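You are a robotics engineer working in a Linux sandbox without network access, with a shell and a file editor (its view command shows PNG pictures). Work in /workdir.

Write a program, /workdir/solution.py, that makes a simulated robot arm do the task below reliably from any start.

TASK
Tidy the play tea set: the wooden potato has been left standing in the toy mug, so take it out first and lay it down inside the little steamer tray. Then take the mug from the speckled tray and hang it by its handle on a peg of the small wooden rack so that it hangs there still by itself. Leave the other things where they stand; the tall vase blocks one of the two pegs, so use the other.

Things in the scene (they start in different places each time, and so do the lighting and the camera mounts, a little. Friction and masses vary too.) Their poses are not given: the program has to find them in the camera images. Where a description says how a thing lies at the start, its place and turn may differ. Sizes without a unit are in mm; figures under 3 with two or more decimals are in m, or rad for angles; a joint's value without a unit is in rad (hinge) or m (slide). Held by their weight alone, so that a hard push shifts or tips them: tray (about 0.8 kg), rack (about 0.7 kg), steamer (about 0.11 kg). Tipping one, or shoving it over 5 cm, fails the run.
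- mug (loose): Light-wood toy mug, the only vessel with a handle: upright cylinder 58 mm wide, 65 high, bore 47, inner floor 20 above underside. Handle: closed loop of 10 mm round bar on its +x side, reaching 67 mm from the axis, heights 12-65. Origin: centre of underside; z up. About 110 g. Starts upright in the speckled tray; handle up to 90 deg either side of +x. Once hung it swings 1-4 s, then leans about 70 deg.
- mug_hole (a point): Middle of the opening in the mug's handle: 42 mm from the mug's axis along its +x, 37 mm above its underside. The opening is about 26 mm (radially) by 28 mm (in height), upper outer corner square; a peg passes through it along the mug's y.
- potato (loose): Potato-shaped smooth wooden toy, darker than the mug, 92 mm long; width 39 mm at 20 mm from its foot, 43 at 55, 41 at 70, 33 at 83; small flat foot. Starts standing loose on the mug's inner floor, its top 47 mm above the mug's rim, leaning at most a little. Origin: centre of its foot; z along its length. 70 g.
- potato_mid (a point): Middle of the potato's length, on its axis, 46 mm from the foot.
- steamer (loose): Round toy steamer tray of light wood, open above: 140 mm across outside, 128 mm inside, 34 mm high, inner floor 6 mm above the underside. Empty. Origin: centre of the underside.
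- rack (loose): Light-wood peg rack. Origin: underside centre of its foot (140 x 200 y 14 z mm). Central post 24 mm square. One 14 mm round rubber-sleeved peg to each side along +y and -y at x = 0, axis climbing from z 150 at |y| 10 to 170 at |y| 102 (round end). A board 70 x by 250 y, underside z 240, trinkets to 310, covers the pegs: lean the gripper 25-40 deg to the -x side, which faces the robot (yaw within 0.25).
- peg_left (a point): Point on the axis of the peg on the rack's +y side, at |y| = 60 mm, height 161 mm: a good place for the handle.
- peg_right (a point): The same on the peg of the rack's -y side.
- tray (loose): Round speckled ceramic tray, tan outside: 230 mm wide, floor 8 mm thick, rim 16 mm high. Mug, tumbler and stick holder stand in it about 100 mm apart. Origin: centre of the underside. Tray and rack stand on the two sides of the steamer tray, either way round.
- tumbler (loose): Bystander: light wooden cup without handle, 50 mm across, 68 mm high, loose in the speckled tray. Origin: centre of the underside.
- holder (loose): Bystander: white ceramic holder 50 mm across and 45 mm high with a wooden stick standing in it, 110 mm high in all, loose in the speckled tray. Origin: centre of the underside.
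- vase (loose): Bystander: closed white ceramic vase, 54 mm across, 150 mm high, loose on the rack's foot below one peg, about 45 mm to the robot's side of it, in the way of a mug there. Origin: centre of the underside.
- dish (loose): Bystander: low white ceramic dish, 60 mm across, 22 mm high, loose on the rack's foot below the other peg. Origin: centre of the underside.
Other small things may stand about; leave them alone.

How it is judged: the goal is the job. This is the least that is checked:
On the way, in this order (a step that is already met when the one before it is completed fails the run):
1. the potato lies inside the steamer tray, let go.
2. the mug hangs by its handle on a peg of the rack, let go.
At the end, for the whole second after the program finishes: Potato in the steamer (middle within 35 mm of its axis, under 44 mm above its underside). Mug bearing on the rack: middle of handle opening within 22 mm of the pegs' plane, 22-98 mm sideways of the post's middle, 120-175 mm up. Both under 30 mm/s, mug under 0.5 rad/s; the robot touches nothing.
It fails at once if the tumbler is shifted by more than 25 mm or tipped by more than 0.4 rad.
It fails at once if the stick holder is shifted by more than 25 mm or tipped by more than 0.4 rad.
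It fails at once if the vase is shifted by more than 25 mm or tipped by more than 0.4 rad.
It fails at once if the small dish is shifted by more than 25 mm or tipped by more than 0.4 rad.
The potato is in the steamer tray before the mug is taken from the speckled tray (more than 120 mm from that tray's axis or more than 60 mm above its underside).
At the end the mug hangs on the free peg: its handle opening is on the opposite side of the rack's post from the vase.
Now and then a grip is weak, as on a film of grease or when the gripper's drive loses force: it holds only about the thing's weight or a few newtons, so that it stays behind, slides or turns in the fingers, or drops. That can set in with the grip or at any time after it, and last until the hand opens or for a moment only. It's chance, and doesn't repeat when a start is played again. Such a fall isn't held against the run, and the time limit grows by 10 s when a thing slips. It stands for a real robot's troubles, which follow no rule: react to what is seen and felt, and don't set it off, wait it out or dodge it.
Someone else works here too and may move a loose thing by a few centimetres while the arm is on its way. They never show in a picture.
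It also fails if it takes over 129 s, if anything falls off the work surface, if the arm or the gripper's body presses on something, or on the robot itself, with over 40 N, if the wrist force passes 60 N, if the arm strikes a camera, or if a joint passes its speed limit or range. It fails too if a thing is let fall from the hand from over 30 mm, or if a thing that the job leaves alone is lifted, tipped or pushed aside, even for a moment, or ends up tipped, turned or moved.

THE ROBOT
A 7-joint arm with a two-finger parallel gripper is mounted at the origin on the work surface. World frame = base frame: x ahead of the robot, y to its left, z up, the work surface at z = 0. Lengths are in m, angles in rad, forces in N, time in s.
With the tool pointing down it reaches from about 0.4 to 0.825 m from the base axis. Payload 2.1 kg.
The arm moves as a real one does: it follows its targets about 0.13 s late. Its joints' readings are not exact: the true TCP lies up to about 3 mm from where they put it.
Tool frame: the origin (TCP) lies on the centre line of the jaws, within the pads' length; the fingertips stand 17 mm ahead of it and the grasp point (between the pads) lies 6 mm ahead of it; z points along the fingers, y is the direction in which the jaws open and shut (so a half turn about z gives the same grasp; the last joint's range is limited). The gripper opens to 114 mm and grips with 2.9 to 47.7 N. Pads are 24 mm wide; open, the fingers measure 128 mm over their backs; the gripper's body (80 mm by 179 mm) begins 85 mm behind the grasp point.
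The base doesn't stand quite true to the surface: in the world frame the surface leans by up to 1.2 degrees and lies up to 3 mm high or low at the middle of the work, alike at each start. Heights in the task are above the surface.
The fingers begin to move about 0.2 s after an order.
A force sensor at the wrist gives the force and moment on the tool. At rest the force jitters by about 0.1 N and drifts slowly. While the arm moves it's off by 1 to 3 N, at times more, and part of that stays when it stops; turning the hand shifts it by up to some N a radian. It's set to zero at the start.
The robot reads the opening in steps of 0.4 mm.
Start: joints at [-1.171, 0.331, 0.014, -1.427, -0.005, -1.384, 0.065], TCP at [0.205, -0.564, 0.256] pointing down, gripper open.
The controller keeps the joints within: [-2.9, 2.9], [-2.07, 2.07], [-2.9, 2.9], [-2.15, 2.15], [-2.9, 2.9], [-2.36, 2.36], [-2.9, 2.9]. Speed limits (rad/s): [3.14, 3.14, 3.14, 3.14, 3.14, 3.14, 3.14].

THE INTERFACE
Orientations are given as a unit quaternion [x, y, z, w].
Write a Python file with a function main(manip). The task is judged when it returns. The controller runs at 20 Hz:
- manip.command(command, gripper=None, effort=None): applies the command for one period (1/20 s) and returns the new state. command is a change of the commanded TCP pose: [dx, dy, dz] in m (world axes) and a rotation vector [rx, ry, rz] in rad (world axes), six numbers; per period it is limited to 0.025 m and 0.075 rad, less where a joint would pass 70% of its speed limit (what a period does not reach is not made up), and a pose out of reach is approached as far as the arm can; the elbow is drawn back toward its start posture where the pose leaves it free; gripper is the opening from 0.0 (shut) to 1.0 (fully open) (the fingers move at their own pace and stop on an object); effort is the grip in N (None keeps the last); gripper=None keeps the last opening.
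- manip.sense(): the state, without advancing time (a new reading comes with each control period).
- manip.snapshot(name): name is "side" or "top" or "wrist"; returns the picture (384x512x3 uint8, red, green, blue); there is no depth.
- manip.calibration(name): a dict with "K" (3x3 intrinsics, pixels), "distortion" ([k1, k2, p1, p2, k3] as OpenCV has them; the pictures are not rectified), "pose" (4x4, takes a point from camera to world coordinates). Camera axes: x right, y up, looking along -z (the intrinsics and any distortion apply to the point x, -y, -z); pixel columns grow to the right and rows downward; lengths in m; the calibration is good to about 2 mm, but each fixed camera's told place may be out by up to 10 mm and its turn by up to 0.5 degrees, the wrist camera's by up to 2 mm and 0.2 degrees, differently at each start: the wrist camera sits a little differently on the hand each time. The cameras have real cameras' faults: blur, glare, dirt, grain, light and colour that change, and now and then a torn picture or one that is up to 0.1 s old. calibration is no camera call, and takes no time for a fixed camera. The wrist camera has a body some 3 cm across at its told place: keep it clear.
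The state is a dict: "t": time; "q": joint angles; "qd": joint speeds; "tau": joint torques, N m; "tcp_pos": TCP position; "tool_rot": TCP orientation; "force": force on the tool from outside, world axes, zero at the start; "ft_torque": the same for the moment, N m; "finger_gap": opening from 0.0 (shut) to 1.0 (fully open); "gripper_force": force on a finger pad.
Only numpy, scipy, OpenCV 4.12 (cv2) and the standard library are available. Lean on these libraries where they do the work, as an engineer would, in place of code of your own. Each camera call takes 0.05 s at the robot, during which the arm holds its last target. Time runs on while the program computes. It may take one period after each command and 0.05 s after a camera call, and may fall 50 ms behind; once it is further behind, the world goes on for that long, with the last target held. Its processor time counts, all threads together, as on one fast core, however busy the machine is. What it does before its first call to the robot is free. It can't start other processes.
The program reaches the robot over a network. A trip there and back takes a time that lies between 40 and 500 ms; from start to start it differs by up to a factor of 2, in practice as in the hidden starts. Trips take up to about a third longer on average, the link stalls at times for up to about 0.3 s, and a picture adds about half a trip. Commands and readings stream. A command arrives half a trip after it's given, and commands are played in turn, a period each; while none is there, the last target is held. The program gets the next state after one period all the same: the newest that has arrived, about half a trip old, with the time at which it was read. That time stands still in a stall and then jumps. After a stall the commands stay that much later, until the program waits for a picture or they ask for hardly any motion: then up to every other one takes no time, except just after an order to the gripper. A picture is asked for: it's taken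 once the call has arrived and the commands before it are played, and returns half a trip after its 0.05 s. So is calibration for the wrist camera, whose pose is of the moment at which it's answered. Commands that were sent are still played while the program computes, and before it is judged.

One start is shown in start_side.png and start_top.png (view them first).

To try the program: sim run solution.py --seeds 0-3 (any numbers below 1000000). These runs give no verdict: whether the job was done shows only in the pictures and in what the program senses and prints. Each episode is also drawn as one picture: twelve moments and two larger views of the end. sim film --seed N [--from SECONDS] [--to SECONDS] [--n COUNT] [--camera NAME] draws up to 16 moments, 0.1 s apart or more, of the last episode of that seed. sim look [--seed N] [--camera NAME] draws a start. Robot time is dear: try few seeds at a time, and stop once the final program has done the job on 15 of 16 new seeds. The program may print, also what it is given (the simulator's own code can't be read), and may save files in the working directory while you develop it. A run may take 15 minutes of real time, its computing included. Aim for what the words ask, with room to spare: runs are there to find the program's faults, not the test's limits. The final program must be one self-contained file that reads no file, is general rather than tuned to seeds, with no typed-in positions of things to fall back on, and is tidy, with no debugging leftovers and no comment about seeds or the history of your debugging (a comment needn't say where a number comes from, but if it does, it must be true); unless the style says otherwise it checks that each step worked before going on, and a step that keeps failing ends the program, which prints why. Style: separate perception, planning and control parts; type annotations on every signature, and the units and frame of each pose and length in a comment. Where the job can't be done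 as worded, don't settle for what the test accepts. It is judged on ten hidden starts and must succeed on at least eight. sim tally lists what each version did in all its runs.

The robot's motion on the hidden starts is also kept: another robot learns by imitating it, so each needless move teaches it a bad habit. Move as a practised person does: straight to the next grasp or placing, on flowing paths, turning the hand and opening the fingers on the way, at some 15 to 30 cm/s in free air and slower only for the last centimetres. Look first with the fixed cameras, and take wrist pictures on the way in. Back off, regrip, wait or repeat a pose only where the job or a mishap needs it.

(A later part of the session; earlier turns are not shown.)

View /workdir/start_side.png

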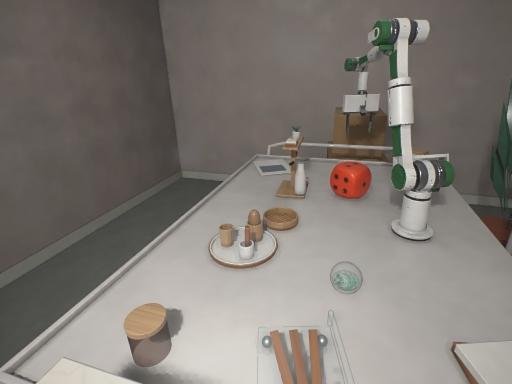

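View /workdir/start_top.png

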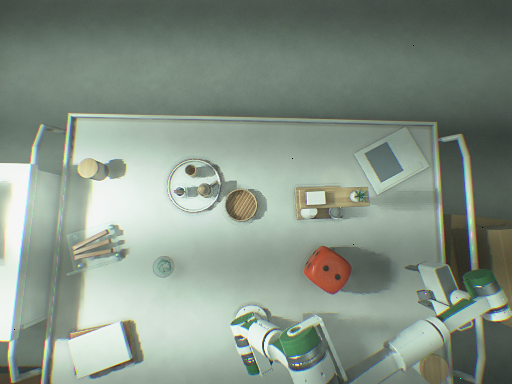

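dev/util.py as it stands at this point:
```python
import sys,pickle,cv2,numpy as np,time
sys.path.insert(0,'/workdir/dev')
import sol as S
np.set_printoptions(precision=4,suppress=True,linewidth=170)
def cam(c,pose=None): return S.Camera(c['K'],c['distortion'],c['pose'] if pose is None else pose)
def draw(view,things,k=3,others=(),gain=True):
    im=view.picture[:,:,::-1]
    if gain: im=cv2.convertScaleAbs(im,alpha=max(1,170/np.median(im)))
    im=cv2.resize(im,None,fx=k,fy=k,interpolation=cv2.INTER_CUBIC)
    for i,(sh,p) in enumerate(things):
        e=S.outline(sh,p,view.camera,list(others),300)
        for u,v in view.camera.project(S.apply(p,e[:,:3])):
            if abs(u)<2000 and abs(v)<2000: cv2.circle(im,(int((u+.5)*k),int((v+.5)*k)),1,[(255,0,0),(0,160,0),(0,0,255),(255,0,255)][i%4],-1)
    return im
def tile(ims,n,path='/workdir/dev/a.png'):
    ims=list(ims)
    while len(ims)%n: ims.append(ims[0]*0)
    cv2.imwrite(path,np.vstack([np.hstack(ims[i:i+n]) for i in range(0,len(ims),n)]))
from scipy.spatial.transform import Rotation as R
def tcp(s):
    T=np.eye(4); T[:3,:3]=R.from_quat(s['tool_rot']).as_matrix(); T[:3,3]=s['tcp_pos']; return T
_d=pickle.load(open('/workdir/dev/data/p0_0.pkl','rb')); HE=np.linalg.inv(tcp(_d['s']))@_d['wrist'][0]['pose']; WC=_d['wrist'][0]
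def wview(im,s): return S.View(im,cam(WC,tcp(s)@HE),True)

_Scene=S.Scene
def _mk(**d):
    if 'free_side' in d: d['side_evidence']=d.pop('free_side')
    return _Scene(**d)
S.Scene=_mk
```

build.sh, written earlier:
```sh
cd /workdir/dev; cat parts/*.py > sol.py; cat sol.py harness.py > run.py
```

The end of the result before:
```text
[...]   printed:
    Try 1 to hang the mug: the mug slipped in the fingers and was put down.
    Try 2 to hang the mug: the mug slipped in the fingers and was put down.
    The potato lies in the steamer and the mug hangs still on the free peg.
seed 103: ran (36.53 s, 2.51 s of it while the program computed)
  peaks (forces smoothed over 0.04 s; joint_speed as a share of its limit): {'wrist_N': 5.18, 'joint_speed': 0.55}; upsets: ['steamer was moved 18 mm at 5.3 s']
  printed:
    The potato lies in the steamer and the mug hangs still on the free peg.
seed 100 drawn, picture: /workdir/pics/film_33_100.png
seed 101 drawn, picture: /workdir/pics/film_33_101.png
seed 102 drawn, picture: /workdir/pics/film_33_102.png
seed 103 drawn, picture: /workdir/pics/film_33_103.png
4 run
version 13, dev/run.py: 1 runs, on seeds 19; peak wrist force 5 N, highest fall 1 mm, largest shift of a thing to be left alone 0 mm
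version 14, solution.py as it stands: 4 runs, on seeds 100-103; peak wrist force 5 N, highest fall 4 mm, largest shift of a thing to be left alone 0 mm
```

```bash
cd /workdir; sim film --seed 102 --from 17 --to 50 --n 16 --camera wrist; python3 - <<'E'
import cv2,numpy as np
ims=[cv2.imread(f'/workdir/pics/film_33_{k}.png')[675:] for k in range(100,104)]
cv2.imwrite('/workdir/dev/b.png',np.vstack([np.hstack(ims[:2]),np.hstack(ims[2:])]))
E
```

View /workdir/pics/part_12_102.png

View /workdir/dev/b.png

```text
picture: /workdir/pics/part_12_102.png
```

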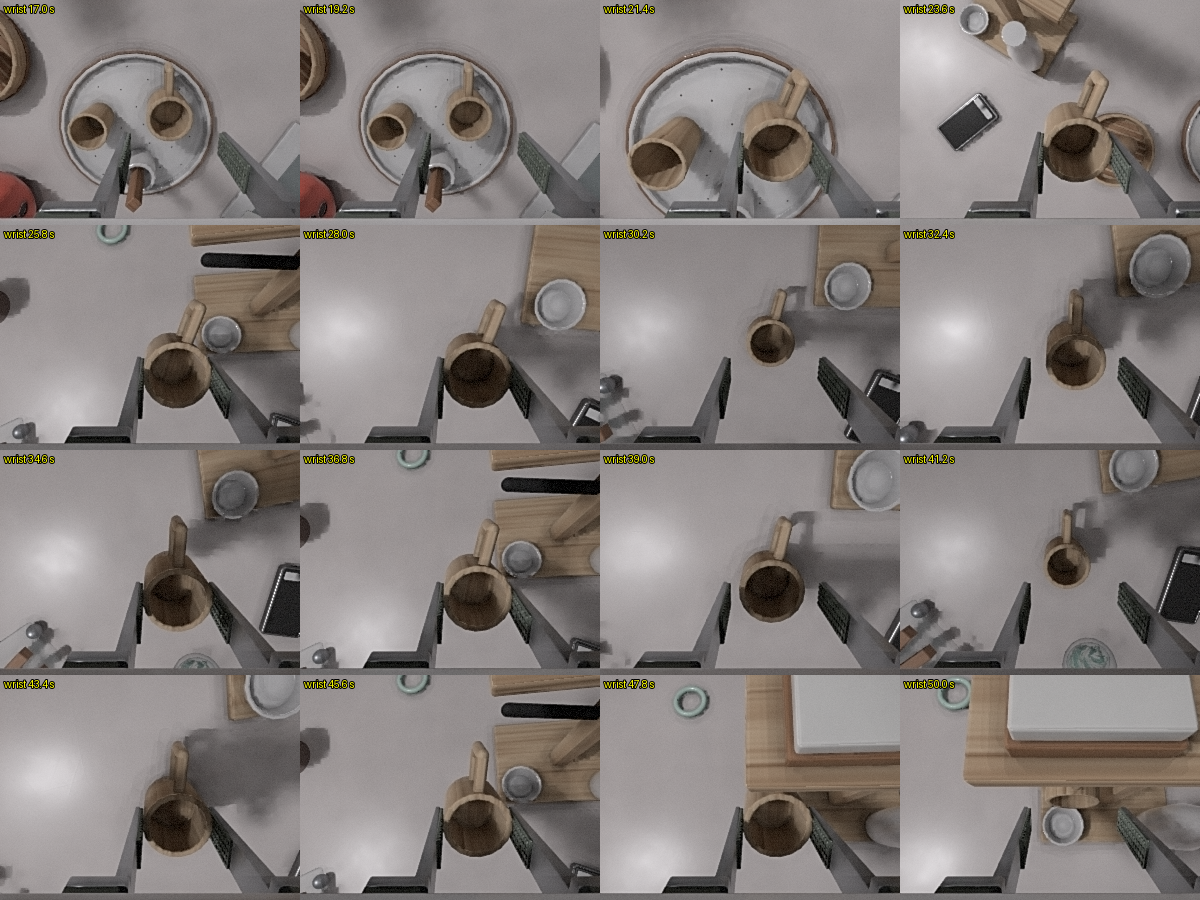

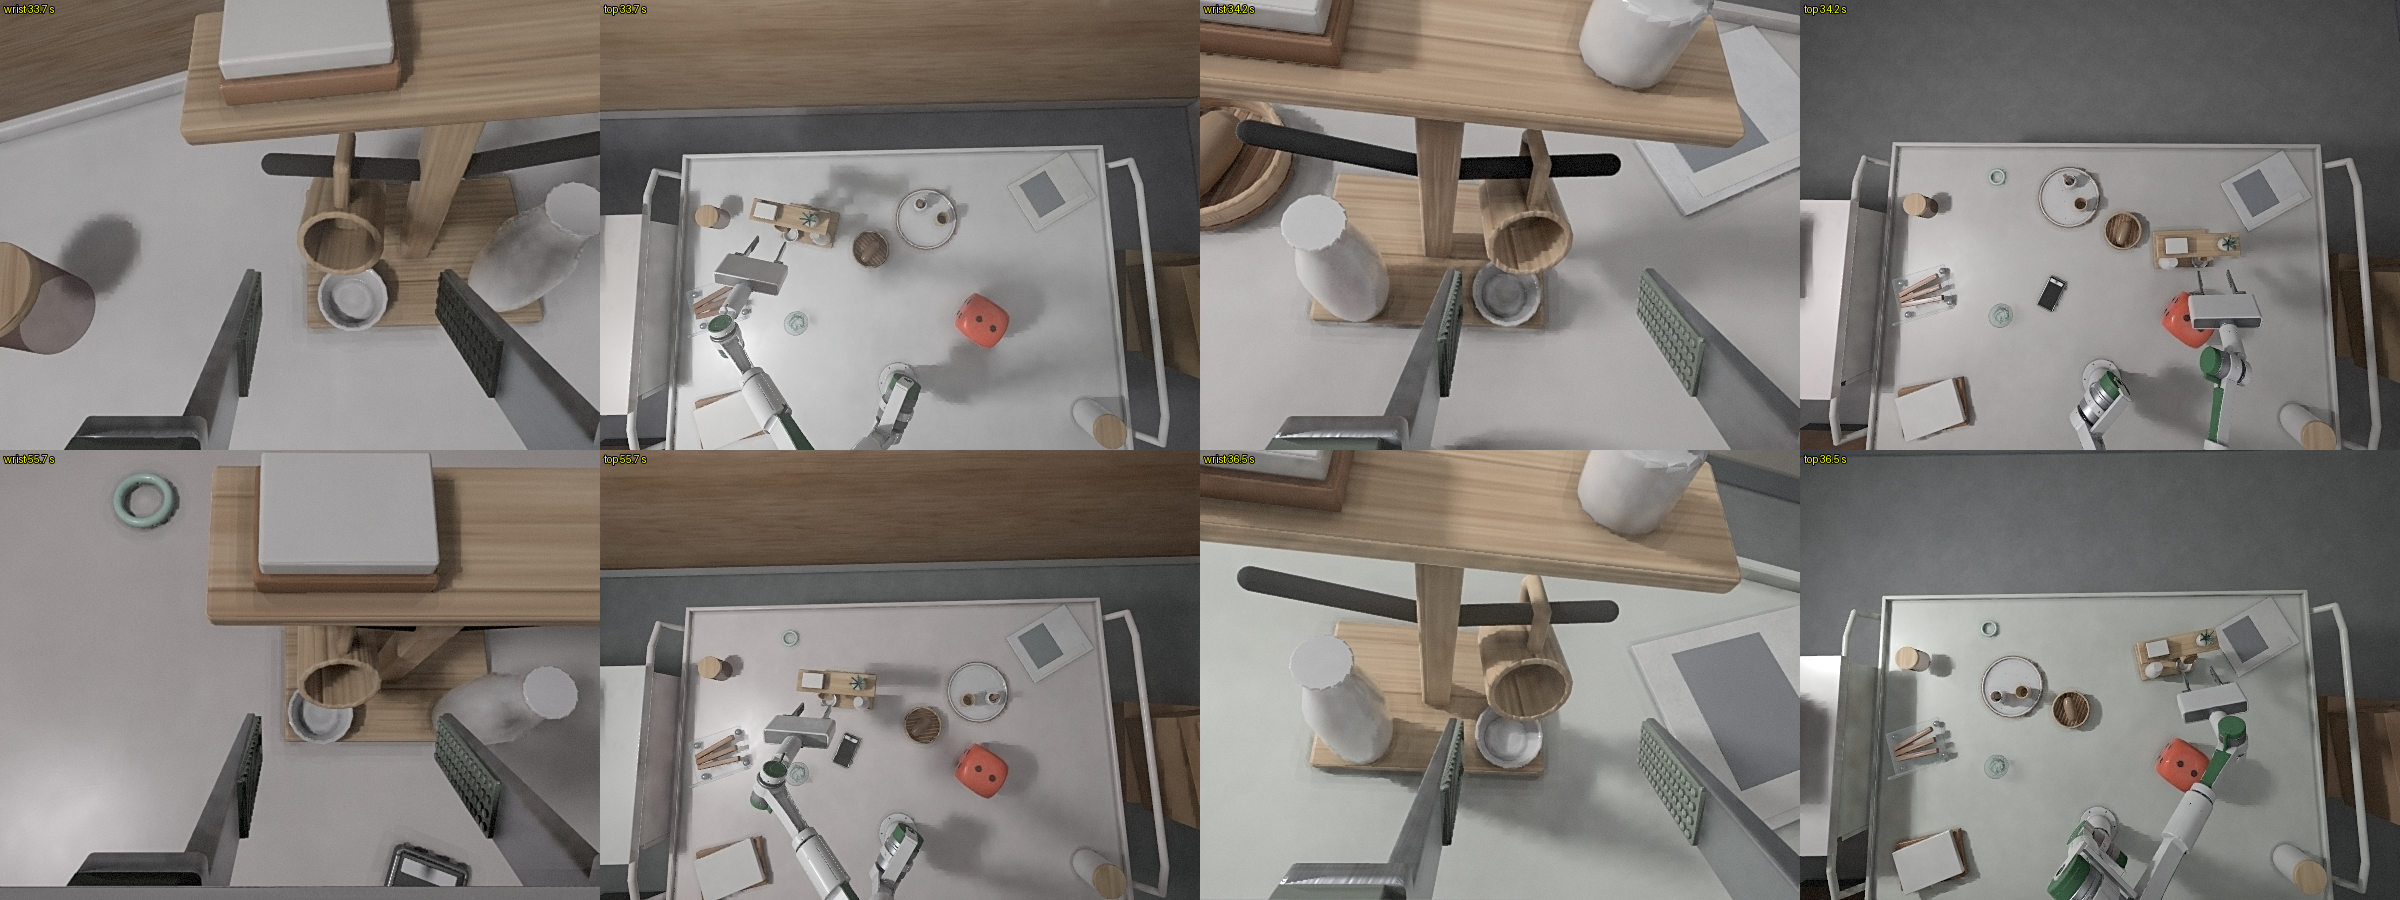

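```bash
cd /workdir/dev; python3 - <<'E'
from util import *
import glob
rows=[]
for f in sorted(glob.glob('data/r_*.pkl')):
    L=pickle.load(open(f,'rb'))
    for c in L['calls']:
        if c[0]=='find_mug_in_hand' or (c[0]=='find_in_hand' and c[1]==['MUG']):
            s=L['pics'][c[2]][2]; h=c[3] if c[0]=='find_in_hand' else S.inverse(tcp(s))@c[3]
            if c[4]>.45 and s['finger_gap']>.4: rows.append((round(float(np.degrees(np.arcsin(h[1,0])))),round(s['finger_gap']*114,1)))
from collections import Counter
print('handle roll (deg), finger gap (mm):',sorted(Counter(rows).items()))
E
cd ..; sim film --seed 102 --from 20 --to 21.9 --n 8 --camera wrist
```

View /workdir/pics/part_13_102.png

```text
handle roll (deg), finger gap (mm): [((0, 58.6), 20), ((1, 58.6), 8), ((2, 58.6), 3), ((4, 58.6), 2), ((17, 56.7), 1), ((19, 56.7), 1)]
picture: /workdir/pics/part_13_102.png
```

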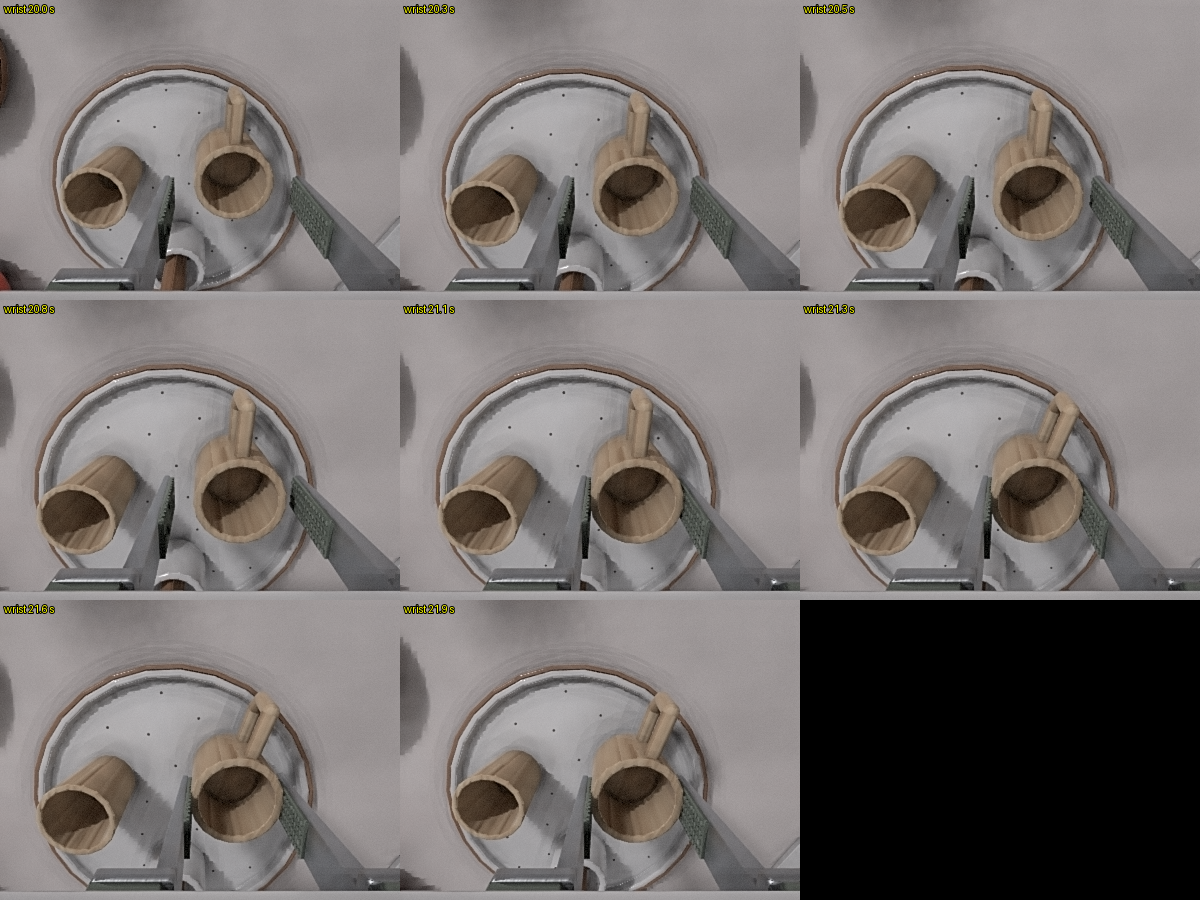

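```bash
cd /workdir/dev; cat parts/0_head.py parts/4_planjob.py
```

```bash
cd /workdir/dev; cat parts/6_job.py
```

```bash
cd /workdir/dev; cat parts/3_plan.py; cat t_plan.py; cat ed.py build.sh
```

```text
"""Tidy the play tea set: lay the potato in the steamer, then hang the mug on the free peg.

Parts, in order: geometry and shapes, perception, planning, control, the job.

Units: lengths in m, angles in rad, times in s, forces in N, picture places in pixels.
A pose is a 4x4 matrix that takes points from a thing's own frame to the world frame (the
robot's base frame), unless its comment names another frame. The hand's pose is that of the
tool frame: origin at the TCP, z along the fingers, y along the jaws, camera on the +x side.
Throughout, `held` is a thing's pose in the tool frame, and `others` are the shapes, posed in
the world, that may hide the thing sought in a picture.
"""
from __future__ import annotations

import contextlib
import itertools
from dataclasses import dataclass, field, replace
from functools import cached_property
from typing import Any, Callable, Iterable, Sequence

import cv2
import numpy as np
from scipy.ndimage import maximum_filter1d, uniform_filter1d, zoom
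from scipy.spatial.transform import Rotation

Array = np.ndarray
cv2.setNumThreads(1)


class JobFailed(Exception):
    """The job can't go on; the message says why."""


class Mishap(Exception):
    """A step went wrong in a way that another try may put right."""


# ======================================================================================
# Geometry and shapes
# ======================================================================================

X, Y, Z = np.eye(3)

# The work surface in the world frame, z = a + b x + c y (m). It is the same at each start,
# and was measured by touching it with the fingertips at four places.
SURFACE = (0.0001, -0.0050, 0.0132)


def unit(v: Array) -> Array:
    """Vectors (..., n) scaled to length one."""
    return v / np.maximum(np.linalg.norm(v, axis=-1, keepdims=True), 1e-12)


def wrap(angle: float) -> float:
    """The same angle (rad) between -pi and pi."""
    return float((angle + np.pi) % (2 * np.pi) - np.pi)


def shift(x: float, y: float, z: float) -> Array:
    """Pose of a pure translation (m)."""
    pose = np.eye(4)
    pose[:3, 3] = x, y, z
    return pose


def turn(rotvec: Array) -> Array:
    """Pose of a pure rotation (rotation vector, rad)."""
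    pose = np.eye(4)
    pose[:3, :3] = Rotation.from_rotvec(rotvec).as_matrix()
    return pose


def apply(pose: Array, points: Array) -> Array:
    """Points (..., 3; m) taken through a pose."""
    return points @ pose[:3, :3].T + pose[:3, 3]


def inverse(pose: Array) -> Array:
    """The pose that takes points the other way."""
    return np.linalg.inv(pose)


def heading(pose: Array) -> float:
    """World azimuth (rad) of a pose's x axis."""
    return float(np.arctan2(pose[1, 0], pose[0, 0]))


def surface_height(x: Any, y: Any) -> Any:
    """World z (m) of the work surface at world x, y (m; numbers or arrays)."""
    return SURFACE[0] + SURFACE[1] * x + SURFACE[2] * y


def standing(x: float, y: float, height: float = 0.0, yaw: float = 0.0) -> Array:
    """Pose of a thing upright at world x, y with its origin `height` above the surface."""
    lean = turn(np.array([SURFACE[2], -SURFACE[1], 0.0]))
    return shift(x, y, surface_height(x, y) + height) @ lean @ turn(yaw * Z)


def no_points() -> Array:
    return np.zeros((0, 6))


def no_links() -> Array:
    return np.zeros((0, 2, 6))


@dataclass
class Shape:
    """A rigid thing in its own frame (m). Shapes add up to their union."""
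    solids: list[Callable[[Array], Array]] = field(default_factory=list)  # signed distances
    skin: Array = field(default_factory=no_links)       # curved faces: links of a net
    creases: Array = field(default_factory=no_points)   # sharp edges: point, tangent
    wood: Array = field(default_factory=no_points)      # wood-coloured faces: point, normal
    pad: float = 0.0                                    # the solids count as grown by this much
    plain: bool = False                                 # whether its face shows no lines at all

    def __add__(self, other: Shape) -> Shape:
        return Shape(self.solids + other.solids, np.vstack([self.skin, other.skin]),
                     np.vstack([self.creases, other.creases]), np.vstack([self.wood, other.wood]))

    @cached_property
    def points(self) -> Array:
        """Points all over the shape's edges and curved faces."""
        return np.vstack([self.creases[:, :3], self.skin[:, 0, :3]])

    @cached_property
    def bounds(self) -> tuple[Array, Array]:
        """Centre and half sides of the box round the shape."""
        low, high = self.points.min(axis=0), self.points.max(axis=0)
        return ((high + low) / 2).astype(np.float32), ((high - low) / 2 + self.pad).astype(np.float32)

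    def distance(self, points: Array, limit: float = 0.05) -> Array:
        """Signed distance (m) of points in the shape's frame from its surface, `limit` at most."""
        centre, half = self.bounds
        inside = np.abs(points - centre) < half + limit
        near = inside[..., 0] & inside[..., 1] & inside[..., 2]
        distances = np.full(near.shape, limit, np.float32)
        if near.any():
            close = points[near]
            distances[near] = np.minimum(np.min([solid(close) for solid in self.solids], 0) - self.pad, limit)
        return distances


Placed = tuple[Shape, Array]  # a shape and its pose


def circle(radius: float, z: float, step: float = 0.004) -> Array:
    """Crease points of a circle about the z axis, `step` (m) apart."""
    a = np.linspace(0, 2 * np.pi, int(2 * np.pi * radius / step), endpoint=False)
    c, s = np.cos(a), np.sin(a)
    return np.column_stack([radius * c, radius * s, z + 0 * a, -s, c, 0 * a])


def revolve(profile: Array, step: float, around: int) -> Array:
    """Net of points and normals on the face that an (r, z) polyline (m) sweeps about z."""
    along = np.r_[0, np.cumsum(np.linalg.norm(np.diff(profile, axis=0), axis=1))]
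    at = np.linspace(0, along[-1], max(2, round(along[-1] / step) + 1))
    r, z = (np.interp(at, along, profile[:, k]) for k in (0, 1))
    normal = unit(np.column_stack([np.gradient(z), -np.gradient(r)]))
    a = np.linspace(0, 2 * np.pi, around, endpoint=False)[:, None]
    c, s = np.cos(a), np.sin(a)
    return np.stack([r * c, r * s, z + 0 * c, normal[:, 0] * c, normal[:, 0] * s,
                     normal[:, 1] + 0 * c], axis=-1)


def links(net: Array) -> Array:
    """All pairs of neighbours (n, 2, 6) in a net of points and normals from `revolve`."""
    around = np.stack([net, np.roll(net, 1, axis=0)], axis=2)
    along = np.stack([net[:, :-1], net[:, 1:]], axis=2)
    return np.vstack([around.reshape(-1, 2, 6), along.reshape(-1, 2, 6)])


def corner_distance(*excess: Array) -> Array:
    """Signed distance from a solid, given how far a point is beyond each of its square faces."""
    return (np.sqrt(sum(np.maximum(e, 0) ** 2 for e in excess))
            + np.minimum(np.maximum.reduce(excess), 0))


def cup(radius: float, height: float, bore: float, floor: float, wooden: bool,
        step: float = 0.004, taper: float = 0.0) -> Shape:
    """Open vessel on z = 0: radius, height, inner radius, floor height, and by how much it is
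    narrower at the bottom (all m)."""
    def solid(p: Array) -> Array:
        r, z = np.hypot(p[..., 0], p[..., 1]), p[..., 2]
        outer = corner_distance(r - radius + taper * (1 - z / height), np.abs(z - height / 2) - height / 2)
        return np.maximum(outer, np.minimum(bore - r, z - floor))

    wall = np.array([[radius - taper, 0.001], [radius, height - 0.001]])
    inside = np.array([[bore, height - 0.003], [bore - taper, floor], [bore / 3, floor]])
    wood = np.hstack([revolve(wall, 3 * step, 13), revolve(inside, 4 * step, 13)]).reshape(-1, 6)
    rims = [circle(radius - taper, 0, step), circle(radius, height, step), circle(bore, height, step)]
    return Shape([solid], links(revolve(wall, step, 32)), np.vstack(rims),
                 wood if wooden else no_points())


def lathe(profile: Sequence[tuple[float, float]], wooden: bool) -> Shape:
    """Closed round body from its (r, z) outline (m), bottom to top."""
    outline = np.array(profile)
    low, high = outline[0, 1], outline[-1, 1]

    def solid(p: Array) -> Array:
        r, z = np.hypot(p[..., 0], p[..., 1]), p[..., 2]
        return corner_distance(r - np.interp(z, outline[:, 1], outline[:, 0]),
                               np.maximum(low - z, z - high))

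    ends = np.vstack([circle(*outline[0]), circle(*outline[-1])])
    return Shape([solid], links(revolve(outline, 0.004, 32)), ends,
                 revolve(outline, 0.012, 11).reshape(-1, 6) if wooden else no_points())


def bar(start: Sequence[float], end: Sequence[float], radius: float, wooden: bool) -> Shape:
    """Round bar between two points (m), its far end rounded."""
    a, span = np.array(start), np.subtract(end, start)
    length = float(np.linalg.norm(span))

    def solid(p: Array) -> Array:
        along = np.clip((p - a) @ span / length ** 2, 0, 1)
        return np.linalg.norm(p - a - along[..., None] * span, axis=-1) - radius

    rotation = Rotation.align_vectors([span], [Z])[0].as_matrix()

    def moved(points: Array) -> Array:
        return np.concatenate([points[..., :3] @ rotation.T + a, points[..., 3:] @ rotation.T], -1)

    shaft = np.array([[radius, 0], [radius, length]])
    arc = np.linspace(0, 1.5, 8)
    cap = np.column_stack([radius * np.cos(arc), length + radius * np.sin(arc)])
    skin = np.vstack([links(revolve(shaft, 0.002, 16)), links(revolve(cap, 0.002, 12))])
    return Shape([solid], moved(skin), no_points(),
                 moved(revolve(shaft, 0.004, 7)).reshape(-1, 6) if wooden else no_points())


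def box(low: Sequence[float], high: Sequence[float], wooden: bool, step: float = 0.006) -> Shape:
    """Box between two corners (m), square to the axes."""
    centre, half = np.add(low, high) / 2, np.subtract(high, low) / 2

    def solid(p: Array) -> Array:
        return corner_distance(*np.moveaxis(np.abs(p - centre) - half, -1, 0))

    def spaced(axis: int, gap: float) -> Array:
        count = max(1, round(2 * half[axis] / gap))
        return ((np.arange(count) + 0.5) / count * 2 - 1) * half[axis]

    edges, faces = [], []
    for i, j, k in ((0, 1, 2), (1, 2, 0), (2, 0, 1)):
        ei, ej, ek = np.eye(3)[[i, j, k]]
        for sj, sk in itertools.product((-1, 1), repeat=2):
            corner = centre + sj * half[j] * ej + sk * half[k] * ek
            edges += [np.r_[corner + t * ei, ei] for t in spaced(i, step)]
        for si, u, v in itertools.product((-1, 1), spaced(j, 4 * step), spaced(k, 4 * step)):
            faces.append(np.r_[centre + si * half[i] * ei + u * ej + v * ek, si * ei])
    return Shape([solid], no_links(), np.array(edges), np.array(faces) if wooden else no_points())


def padded(things: Iterable[Placed], pad: float) -> list[Placed]:
    """The things grown by `pad` (m) all round."""
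    return [(replace(shape, pad=shape.pad + pad), pose) for shape, pose in things]


def fingers(opening: float) -> Shape:
    """Both fingers in the tool frame at an opening (m)."""
    inner, outer = opening / 2, opening / 2 + 0.008
    return (box((-0.012, inner, -0.079), (0.012, outer, 0.017), False, 0.012)
            + box((-0.012, -outer, -0.079), (0.012, -inner, 0.017), False, 0.012))


# The things, each in its own frame as the task describes it (m).
TRAY_FLOOR, STEAMER_FLOOR, MUG_FLOOR, RACK_FOOT = 0.008, 0.006, 0.020, 0.014
MUG_WIDTH, MUG_HEIGHT = 0.058, 0.065
POTATO_WIDTH, POTATO_LENGTH = 0.043, 0.092
GRASP_POINT = np.array([0.0, 0.0, 0.006])  # tool frame
MUG_HOLE = np.array([0.042, 0.0, 0.037])
POTATO_MID = np.array([0.0, 0.0, 0.046])
PEG_RADIUS, PEG_END = 0.007, 0.102
HANDLE_LINE = [(0.027, 0, 0.0595), (0.0605, 0, 0.0595), (0.062, 0, 0.031), (0.052, 0, 0.017),
               (0.027, 0, 0.017)]


def peg_point(side: int, reach: float) -> Array:
    """Point of a peg's axis in the rack's frame (m): side +1 or -1 along y, at |y| = reach."""
    return np.array([0.0, side * reach, 0.150 + (reach - 0.010) * 0.020 / 0.092])


TRAY = cup(0.114, 0.016, 0.109, TRAY_FLOOR, False, 0.008)
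STEAMER = cup(0.069, 0.034, 0.064, STEAMER_FLOOR, True, 0.006)
TUMBLER = cup(0.0245, 0.068, 0.0205, 0.008, True, taper=0.003)
HOLDER = cup(0.025, 0.045, 0.019, 0.006, False)
STICK = lathe([(0.015, 0.045), (0.021, 0.110)], False)  # the room that the leaning stick may take
DISH = cup(0.0295, 0.022, 0.0275, 0.004, False, taper=0.004)
VASE = lathe([(0.022, 0), (0.027, 0.02), (0.027, 0.09), (0.014, 0.13), (0.016, 0.15)], False)
POTATO = lathe([(0.008, 0), (0.0145, 0.006), (0.0195, 0.020), (0.0213, 0.038), (0.0215, 0.055),
                (0.0205, 0.070), (0.0165, 0.083), (0.012, 0.0895), (0.008, 0.092)], True)
PLAIN_POTATO = replace(POTATO, plain=True)  # for telling it from the steamer's slats
HANDLE = sum((bar(a, b, 0.005, True) for a, b in zip(HANDLE_LINE, HANDLE_LINE[1:])), Shape())
MUG_WALL = cup(0.0285, MUG_HEIGHT, 0.0235, MUG_FLOOR, True)
MUG_BODY = MUG_WALL + Shape(creases=circle(0.0225, MUG_FLOOR + 0.0005))
FULL_MUG_BODY = MUG_WALL + lathe([(0.0212, MUG_HEIGHT), (0.0215, 0.075), (0.0205, 0.090),
                                  (0.0165, 0.103), (0.009, 0.112)], True)  # with the potato in it
MUG = MUG_BODY + HANDLE
FULL_MUG = FULL_MUG_BODY + HANDLE
PEGS = sum((bar(peg_point(side, 0.010), peg_point(side, PEG_END), PEG_RADIUS, False)
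            for side in (-1, 1)), Shape())
RACK_FRAME = (box((-0.069, -0.099, 0), (0.069, 0.099, RACK_FOOT), True)
              + box((-0.012, -0.012, RACK_FOOT), (0.012, 0.012, 0.240), True, 0.010)
              + box((-0.0345, -0.1245, 0.240), (0.0345, 0.1245, 0.252), True))
RACK = RACK_FRAME + PEGS
TRINKETS = box((-0.028, -0.120, 0.252), (0.028, 0.120, 0.310), False)  # the room that they take
RACK_BULK = RACK_FRAME + TRINKETS
HOLDER_BULK = HOLDER + STICK


POTATO_OPENING, MUG_OPENING = 0.072, 0.082  # m between the pads on the way in
POTATO_GRIP_POINT = np.array([0.0, 0.0, 0.070])  # potato frame: on the part above the mug's rim
MUG_GRIP_POINT = np.array([-0.005, 0.0, 0.049])  # mug frame: keeps the hand off the rack's board
STAND_OFF = 0.085                      # m back along the fingers, where the wrist picture is taken
LAY_GAP, LAY_STAND_OFF = 0.002, 0.075  # m: left under the potato; height of the picture before
SET_GAP = 0.007                        # m left under a mug that is put down after a slip
PEG_ENTRY, PEG_SEAT = 0.133, 0.062     # m from the post: the handle before the peg's tip, and hung
TIGHT = 0.005                          # m: clearance wanted from what is being worked on


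def degrees(*angles: float) -> Array:
    """Angles given in degrees, in rad."""
    return np.radians(angles)


def yaws_round(point: Array, reach: float = 2.0) -> Array:
    """Hand yaws (rad) to either side of the direction from the robot's base to a world point."""
    return np.arctan2(point[1], point[0]) + np.arange(-reach, reach + 0.01, 0.2)


@dataclass
class Grasp:
< truncated lines 333-372 >
...: float) -> tuple[Array, float]:
    """Hand pose, at zero yaw, that has the held potato just above the steamer's floor, and its tilt (rad) then."""
    hand = attitude(0.0, lean)
    axis = (hand @ held)[:3, 2]
    tilt = float(np.arcsin(min(abs(axis[2]), 1.0)))
    # A potato that is let go tilted topples about its low end, so that end is set off centre.
    toward_low_end = -np.sign(axis[2]) * unit(axis * [1, 1, 0])
    middle = scene.steamer[:3, 3] + toward_low_end * 0.034 * (1 - np.cos(tilt))
    middle += 0.006 * hand[:3, 2] * [1, 1, 0]  # and leaning fingers get more room at the rim
    hand = putting(hand, apply(held, POTATO_MID), middle)
    lowest = apply(hand @ held, POTATO.skin[:, 0, :3])[:, 2].min()
    return raised(hand, scene.steamer[2, 3] + STEAMER_FLOOR + LAY_GAP - lowest), tilt


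def plan_lay(scene: Scene, start: Array, held: Array, level: bool = True) -> Array:
    """The hand pose that puts the held potato in the steamer: as `level` as the arm allows,
    or else with the least turn of the hand."""
    room = Room([(STEAMER, scene.steamer), *padded(scene.things("steamer", "potato"), 0.008)], lay_opening(held))
    about = shift(*scene.steamer[:3, 3])
    yaws = np.r_[yaws_round(scene.steamer[:3, 3], 1.4), row_of(start)[3]]
    turns = np.array([about @ turn(yaw * Z) @ inverse(about) for yaw in yaws])
    unturned, tilts = zip(*(lay_pose(scene, held, lean) for lean in np.radians(np.arange(-50, 41, 5))))
    lays = np.vstack([turns @ lay for lay in unturned])
    steps = rows_of(lays) - row_of(start) + [0, 0, LAY_STAND_OFF, 0, 0, 0]
    costs = (8 * level * np.maximum(np.repeat(tilts, len(yaws)), 0.07)
             + row_time(steps) + 0.1 * np.abs(steps[:, 3:]).sum(axis=1))

    def candidates() -> Iterable[tuple[Array, float]]:
        for k in np.argsort(costs)[:200]:
            # A hand that is already turned right keeps its turn even if there is less room.
            bonus = 0.002 if np.abs(steps[k, 3:]).max() < 0.02 else 0.0
            yield lays[k], room.gap(between(lays[k], raised(lays[k], LAY_STAND_OFF), 3)) + bonus

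    return first_clear(candidates(), TIGHT, 0.001, "no room to lay the potato in the steamer")


def choose_grasp(options: Sequence[tuple[float, Grasp]], start: Array, near: Sequence[Placed],
                 bystanders: Sequence[Placed], why: str) -> Grasp:
    """Of (cost, grasp) options, the cheapest and nearest that leaves room to come in, shut and lift.
    Bystanders get a wide berth if that can be had."""
    def already_turned(grasp: Grasp) -> bool:
        return bool(np.linalg.norm((row_of(grasp.hand) - row_of(start))[3:]) < 0.02)

    def effort(option: tuple[float, Grasp]) -> float:
        return option[0] + travel_time(start, option[1].stand_off) - already_turned(option[1])

    grasps = [grasp for _, grasp in sorted(options, key=effort)]

    def candidates() -> Iterable[tuple[Grasp, float]]:
        for pad in (0.012, 0.002):
            rooms = {(opening, width): Room([*near, *padded(bystanders, pad)], np.linspace(width, opening, 3))
                     for opening, width in {(grasp.opening, grasp.width) for grasp in grasps}}
            for grasp in grasps:
                room = rooms[grasp.opening, grasp.width]
                gap = room.gap([grasp.hand])
                if gap > 0:
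                    gap = room.gap([*between(grasp.hand, grasp.stand_off, 5), raised(grasp.hand, 0.05)])
                # A hand that is already turned right keeps its turn even if there is less room.
                yield grasp, gap * (2 if already_turned(grasp) else 1)

    return first_clear(candidates(), TIGHT, 0.002, why)


def plan_potato_grasp(scene: Scene, start: Array) -> Grasp:
    """A standing potato is taken at 45 deg, so that a quarter turn lays it flat. A lying one has
    most likely rolled against something, so it is taken by its ends if there is room."""
    axis, options = scene.potato[:3, 2], []
    if abs(axis[2]) > 0.7:
        point = apply(scene.potato, POTATO_MID + np.sign(axis[2]) * (POTATO_GRIP_POINT - POTATO_MID))
        onward = np.arctan2(scene.steamer[1, 3], scene.steamer[0, 3])
        for yaw in np.r_[yaws_round(point), row_of(start)[3]]:
            hand = putting(attitude(yaw, np.pi / 4), GRASP_POINT - 0.002 * Z, point)
            options.append((0.4 * abs(yaw - onward), Grasp(hand, POTATO_OPENING, POTATO_WIDTH)))
    else:
        along = np.arctan2(axis[1], axis[0])
        for half, lean in itertools.product((0, np.pi), degrees(0, -20, 20, -35, 35)):
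            for off, opening in itertools.product((0, -0.006, 0.006), (FULL_OPENING, POTATO_LENGTH + 0.010)):
                hand = putting(attitude(wrap(along + half + np.pi / 2), lean), GRASP_POINT + off * X,
                               apply(scene.potato, POTATO_MID) + 0.004 * Z)
                options.append((2 * abs(lean) + 200 * abs(off) - 50 * (opening - FULL_OPENING),
                                Grasp(hand, opening, POTATO_LENGTH)))
            for off, opening in itertools.product((0, -0.014, 0.014, -0.026, 0.026), (POTATO_OPENING, 0.056)):
                hand = putting(attitude(wrap(along + half), lean), GRASP_POINT,
                               apply(scene.potato, POTATO_MID + (0.004 + off) * Z) + 0.004 * Z)
                options.append((3 + abs(lean) + 40 * abs(off) - 50 * (opening - POTATO_OPENING),
                                Grasp(hand, opening, POTATO_WIDTH)))
    near = [(MUG, scene.mug), (STEAMER, scene.steamer), (TRAY, scene.tray)]
    return choose_grasp(options, start, near, scene.things("mug", "potato", "steamer", "tray"),
                        "no room to grasp the potato")


def plan_rescue_grasp(scene: Scene, start: Array) -> Grasp:
    """Any grasp across a fallen or cornered mug.

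    A lying mug is best taken slanting in from its rim's side, so that it can be stood up, with the
    jaws rolled a little to keep one finger above the handle.
    """
    point = apply(scene.mug, 0.041 * Z) + 0.003 * Z
    if scene.mug_stands():
        hands = [(2 * abs(lean), attitude(yaw, lean)) for yaw in yaws_round(point)
                 for lean in degrees(0, 20, 35, 50, -20, -35) if abs(np.sin(yaw - heading(scene.mug))) < 0.7]
    else:
        along = float(np.arctan2(-scene.mug[1, 2], -scene.mug[0, 2]))  # from rim to underside
        handle_side = np.sign(scene.mug[:3, 0] @ turn(along * Z)[:3, 1])
        hands = [(5 * abs(lean - np.pi / 4) + 5 * abs(roll - 0.2),
                  attitude(wrap(along + (flip < 0) * np.pi), flip * lean, flip * handle_side * roll))
                 for lean, roll, flip in itertools.product(degrees(45, 37, 30, 53, 15, 0, -15, -30),
                                                           degrees(10, 16, 4), (1, -1))]
    options = [(cost, Grasp(putting(hand, GRASP_POINT, point), 0.074, MUG_WIDTH)) for cost, hand in hands]
    near = [(HANDLE, scene.mug), (STEAMER, scene.steamer), (TRAY, scene.tray)]
    return choose_grasp(options, start, near, scene.things("mug", "steamer", "tray"), "no room to grasp the mug")


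def plan_set_down(scene: Scene, start: Array, held: Array, places: Array) -> list[Leg]:
    """Legs that put the held mug on one of some world points, fit to be grasped anew:
    standing, or if the fingers point too little toward its underside for that, lying crosswise."""
    radii = np.linalg.norm(places[:, :2], axis=1)
    if held[2, 2] < -0.4:
        mugs = [standing(*place[:2], SET_GAP, yaw) for place in places[(radii > 0.44) & (radii < 0.76)]
                for yaw in yaws_round(place, 1.6)]
    else:
        mugs = [standing(*place[:2], SET_GAP, np.arctan2(place[1], place[0]) + yaw) @ rest
                for place in places[(radii > 0.5) & (radii < 0.7)] for yaw in (-1.6, 1.6) for rest in LYING_MUGS]
    hands = np.reshape(mugs, (-1, 4, 4)) @ inverse(held)
    hands = hands[np.minimum(reach_margin(hands), reach_margin(shift(0, 0, STAND_OFF) @ hands)) > 0.05]
    steps = rows_of(hands) - row_of(start)
    hands = hands[np.argsort(row_time(steps) + 0.2 * np.abs(steps[:, 3]))[:300]]
    room, tried = Room(scene.things("mug"), MUG_WIDTH, (MUG, held)), []
    for pad in (0.045, 0.02):
        roomy = Room(padded(scene.things("mug"), pad), MUG_OPENING, (MUG, held))
        for hand in hands[roomy.gaps(hands, roomy.few_points) > 0.003]:
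            above = raised(hand, 0.05)
            if (all(travel_time(hand, other) > 0.5 for other in tried)
                    and roomy.gap([hand, above, raised(hand, 0, STAND_OFF)]) > 0.003):
                tried.append(hand)
                with contextlib.suppress(JobFailed):  # no way there: try another place
                    way = room.lift_and_route(start, 0.04, above) if start[2, 3] < 0.08 else room.route(start, above)
                    return [*way, (raised(hand, 0.015), BRISK), (hand, SLOW)]
    raise JobFailed("no room to put the mug down")


def plan_mug_grasp(scene: Scene, start: Array) -> Grasp:
    """A grasp across the mug's body. For hanging it has to be from above, with the camera over
    the handle; where that can't be had, any grasp will do."""
    point = apply(scene.mug, MUG_GRIP_POINT)
    things = padded(scene.things("mug"), 0.004)

    def candidates() -> Iterable[tuple[Grasp, float]]:
        for lean, opening in itertools.product(degrees(0, 10, -10, 20, -20), (MUG_OPENING, 0.072)):
            grasp = Grasp(putting(scene.mug @ attitude(0.0, lean), GRASP_POINT, point), opening, MUG_WIDTH)
            yield grasp, Room(things, opening).gap(between(grasp.hand, grasp.stand_off, 4))

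    if scene.mug_stands():
        with contextlib.suppress(JobFailed):
            return first_clear(candidates(), TIGHT, -0.002, "no room over the mug")
    return plan_rescue_grasp(scene, start)


def fit_to_hang(held: Array) -> bool:
    """Whether a mug at this pose in the tool frame has its handle on the camera's side."""
    return bool(held[0, 0] > 0.9 and abs(held[1, 0]) < 0.15)


@dataclass
class Hanging:
    """World poses of the hand that thread the handle on the free peg."""
    entry: Array    # the handle's opening just off the peg's tip
    through: Array  # the opening centred on the peg, at its seat
    seated: Array   # lowered until the handle all but rests on the peg
    away: Array     # drawn back, with the fingers clear of the hanging mug


def plan_hanging(scene: Scene, held: Array) -> Hanging:
    """Thread the held mug on the free peg. The more the hand leans, the less the mug will swing."""
    side, hole = scene.free_side, apply(held, MUG_HOLE)
    things = [(PEGS, scene.rack), *padded(scene.things("pegs", "mug"), 0.004)]
    loaded, opened = Room(things, MUG_WIDTH, (MUG, held)), Room(things, MUG_OPENING)
    peg = apply(scene.rack, np.array([peg_point(side, r) for r in np.linspace(0.03, 0.10, 36)]))
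    # Near the base the arm's reach is eased by rolling the hand toward the post or away from it,
    # and by starting at the peg's tip with some more roll or yaw.
    leans, rolls, extra_roll, extra_yaw = np.array(np.meshgrid(
        degrees(40, 36, 32, 28, 25, 22, 20), degrees(8, 0, 15, 22, 28, -7, -14),
        degrees(0, 8, -10), degrees(0, 10, 18))).reshape(4, -1)

    def threaded(reach: float, roll: Array, yaw: Array) -> Array:
        hands = poses_of(np.column_stack([np.zeros((len(roll), 3)), heading(scene.rack) - side * yaw,
                                          side * roll, -leans]))
        hands[:, :3, 3] = apply(scene.rack, peg_point(side, reach)) - hands[:, :3, :3] @ hole
        return hands

    entries, throughs = threaded(PEG_ENTRY, rolls + extra_roll, extra_yaw), threaded(PEG_SEAT, rolls, 0 * rolls)
    spare = np.minimum(reach_margin(entries), reach_margin(throughs) + 0.02)
    costs = (-leans + 3 * (rolls + extra_roll / 2 - 0.14) ** 2 + 0.3 * np.abs(extra_roll) + 0.5 * extra_yaw
             + 2 * np.maximum(0.08 - spare, 0))
    order = np.argsort(costs)
    order = order[(spare[order] > 0.005) & (reach_margin(throughs[order]) > 0)][:40]

    def candidates() -> Iterable[tuple[Hanging, float]]:
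        for entry, through in zip(entries[order], throughs[order]):
            seated = through
            for _ in range(7):
                lower = raised(seated, -0.001)
                if MUG.distance(apply(inverse(lower @ held), peg)).min() > PEG_RADIUS + 0.004:
                    seated = lower
            away = raised(seated, 0.005, 0.075)
            gap = min(loaded.gap(between(entry, through, 4)), opened.gap(between(seated, away, 4)))
            yield Hanging(entry, through, seated, away), gap

    return first_clear(candidates(), 0.003, -0.002, "the free peg is out of the arm's reach")


def plan_rack_view(scene: Scene, held: Array, entry: Array, camera: Camera) -> Array:
    """A hand pose near `entry` from which the wrist camera (posed in the tool frame) sees the free
    peg, clear of the rack by more than the rack's pose may be out."""
    side = scene.free_side
    steps = np.array(np.meshgrid(  # from the entry: rack x, y, z (m); yaw, roll, less lean (rad)
        -np.arange(0.04, 0.15, 0.02), side * np.array([0, 0.03, 0.06]), np.arange(0, 0.13, 0.03),
        degrees(0, -15, 15, -30, 30), degrees(0, -12, 12), degrees(-6, 0, 6, 12))).reshape(6, -1).T
    steps = steps[np.argsort(np.linalg.norm(steps * [1, 1, 1, 0.2, 0.2, 0.2], axis=1))]
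    hands = poses_of(row_of(entry) + np.hstack([steps[:, :3] @ scene.rack[:3, :3].T, steps[:, 3:]]))
    peg = apply(scene.rack, np.array([peg_point(side, reach) for reach in (0.065, 0.11)]))
    off_centre = np.abs(camera.project((peg - hands[:, None, :3, 3]) @ hands[:, :3, :3]) - camera.matrix[:2, 2])
    hands = hands[np.all(off_centre < camera.matrix[:2, 2] - 25, axis=(1, 2))]
    hands = hands[reach_margin(hands) > 0.02]
    sight_lines = np.linspace(peg[None], (hands @ camera.pose)[:, None, :3, 3], 24, axis=2)[:, :, 4:]
    hands = hands[RACK_BULK.distance(apply(inverse(scene.rack), sight_lines), 0.01).min(axis=(1, 2)) > 0.005]
    room = Room(scene.things("mug"), MUG_WIDTH, (MUG, held))

    def candidates() -> Iterable[tuple[Array, float]]:
        for hand in hands[:60]:
            if in_sight(peg, (hand @ camera.pose)[:3, 3], [(MUG, hand @ held)]).all():
                yield hand, min(room.gap([hand]), room.gap(between(hand, entry, 7)[1:-1]) + 0.018)

    return first_clear(candidates(), 0.028, 0.012, "no pose in reach shows the free peg")


def plan_lookout(scene: Scene, point: Array, opening: float) -> Array:
    """A hand pose from which the wrist camera looks down on the table round a world point."""
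    room = Room(scene.things(), opening)
    yaw = float(np.arctan2(point[1], point[0]))
    radius = np.clip(np.hypot(point[0], point[1]), 0.48, 0.75)
    hands = (turn(yaw * Z) @ shift(radius - back, 0, height) @ attitude(0, lean)
             for height in (0.24, 0.30, 0.38) for back in (0.04, 0.10, 0.16) for lean in degrees(12, 0))
    return first_clear(((hand, room.gap([hand])) for hand in hands), 0.035, 0.02, "no room to look round")
```

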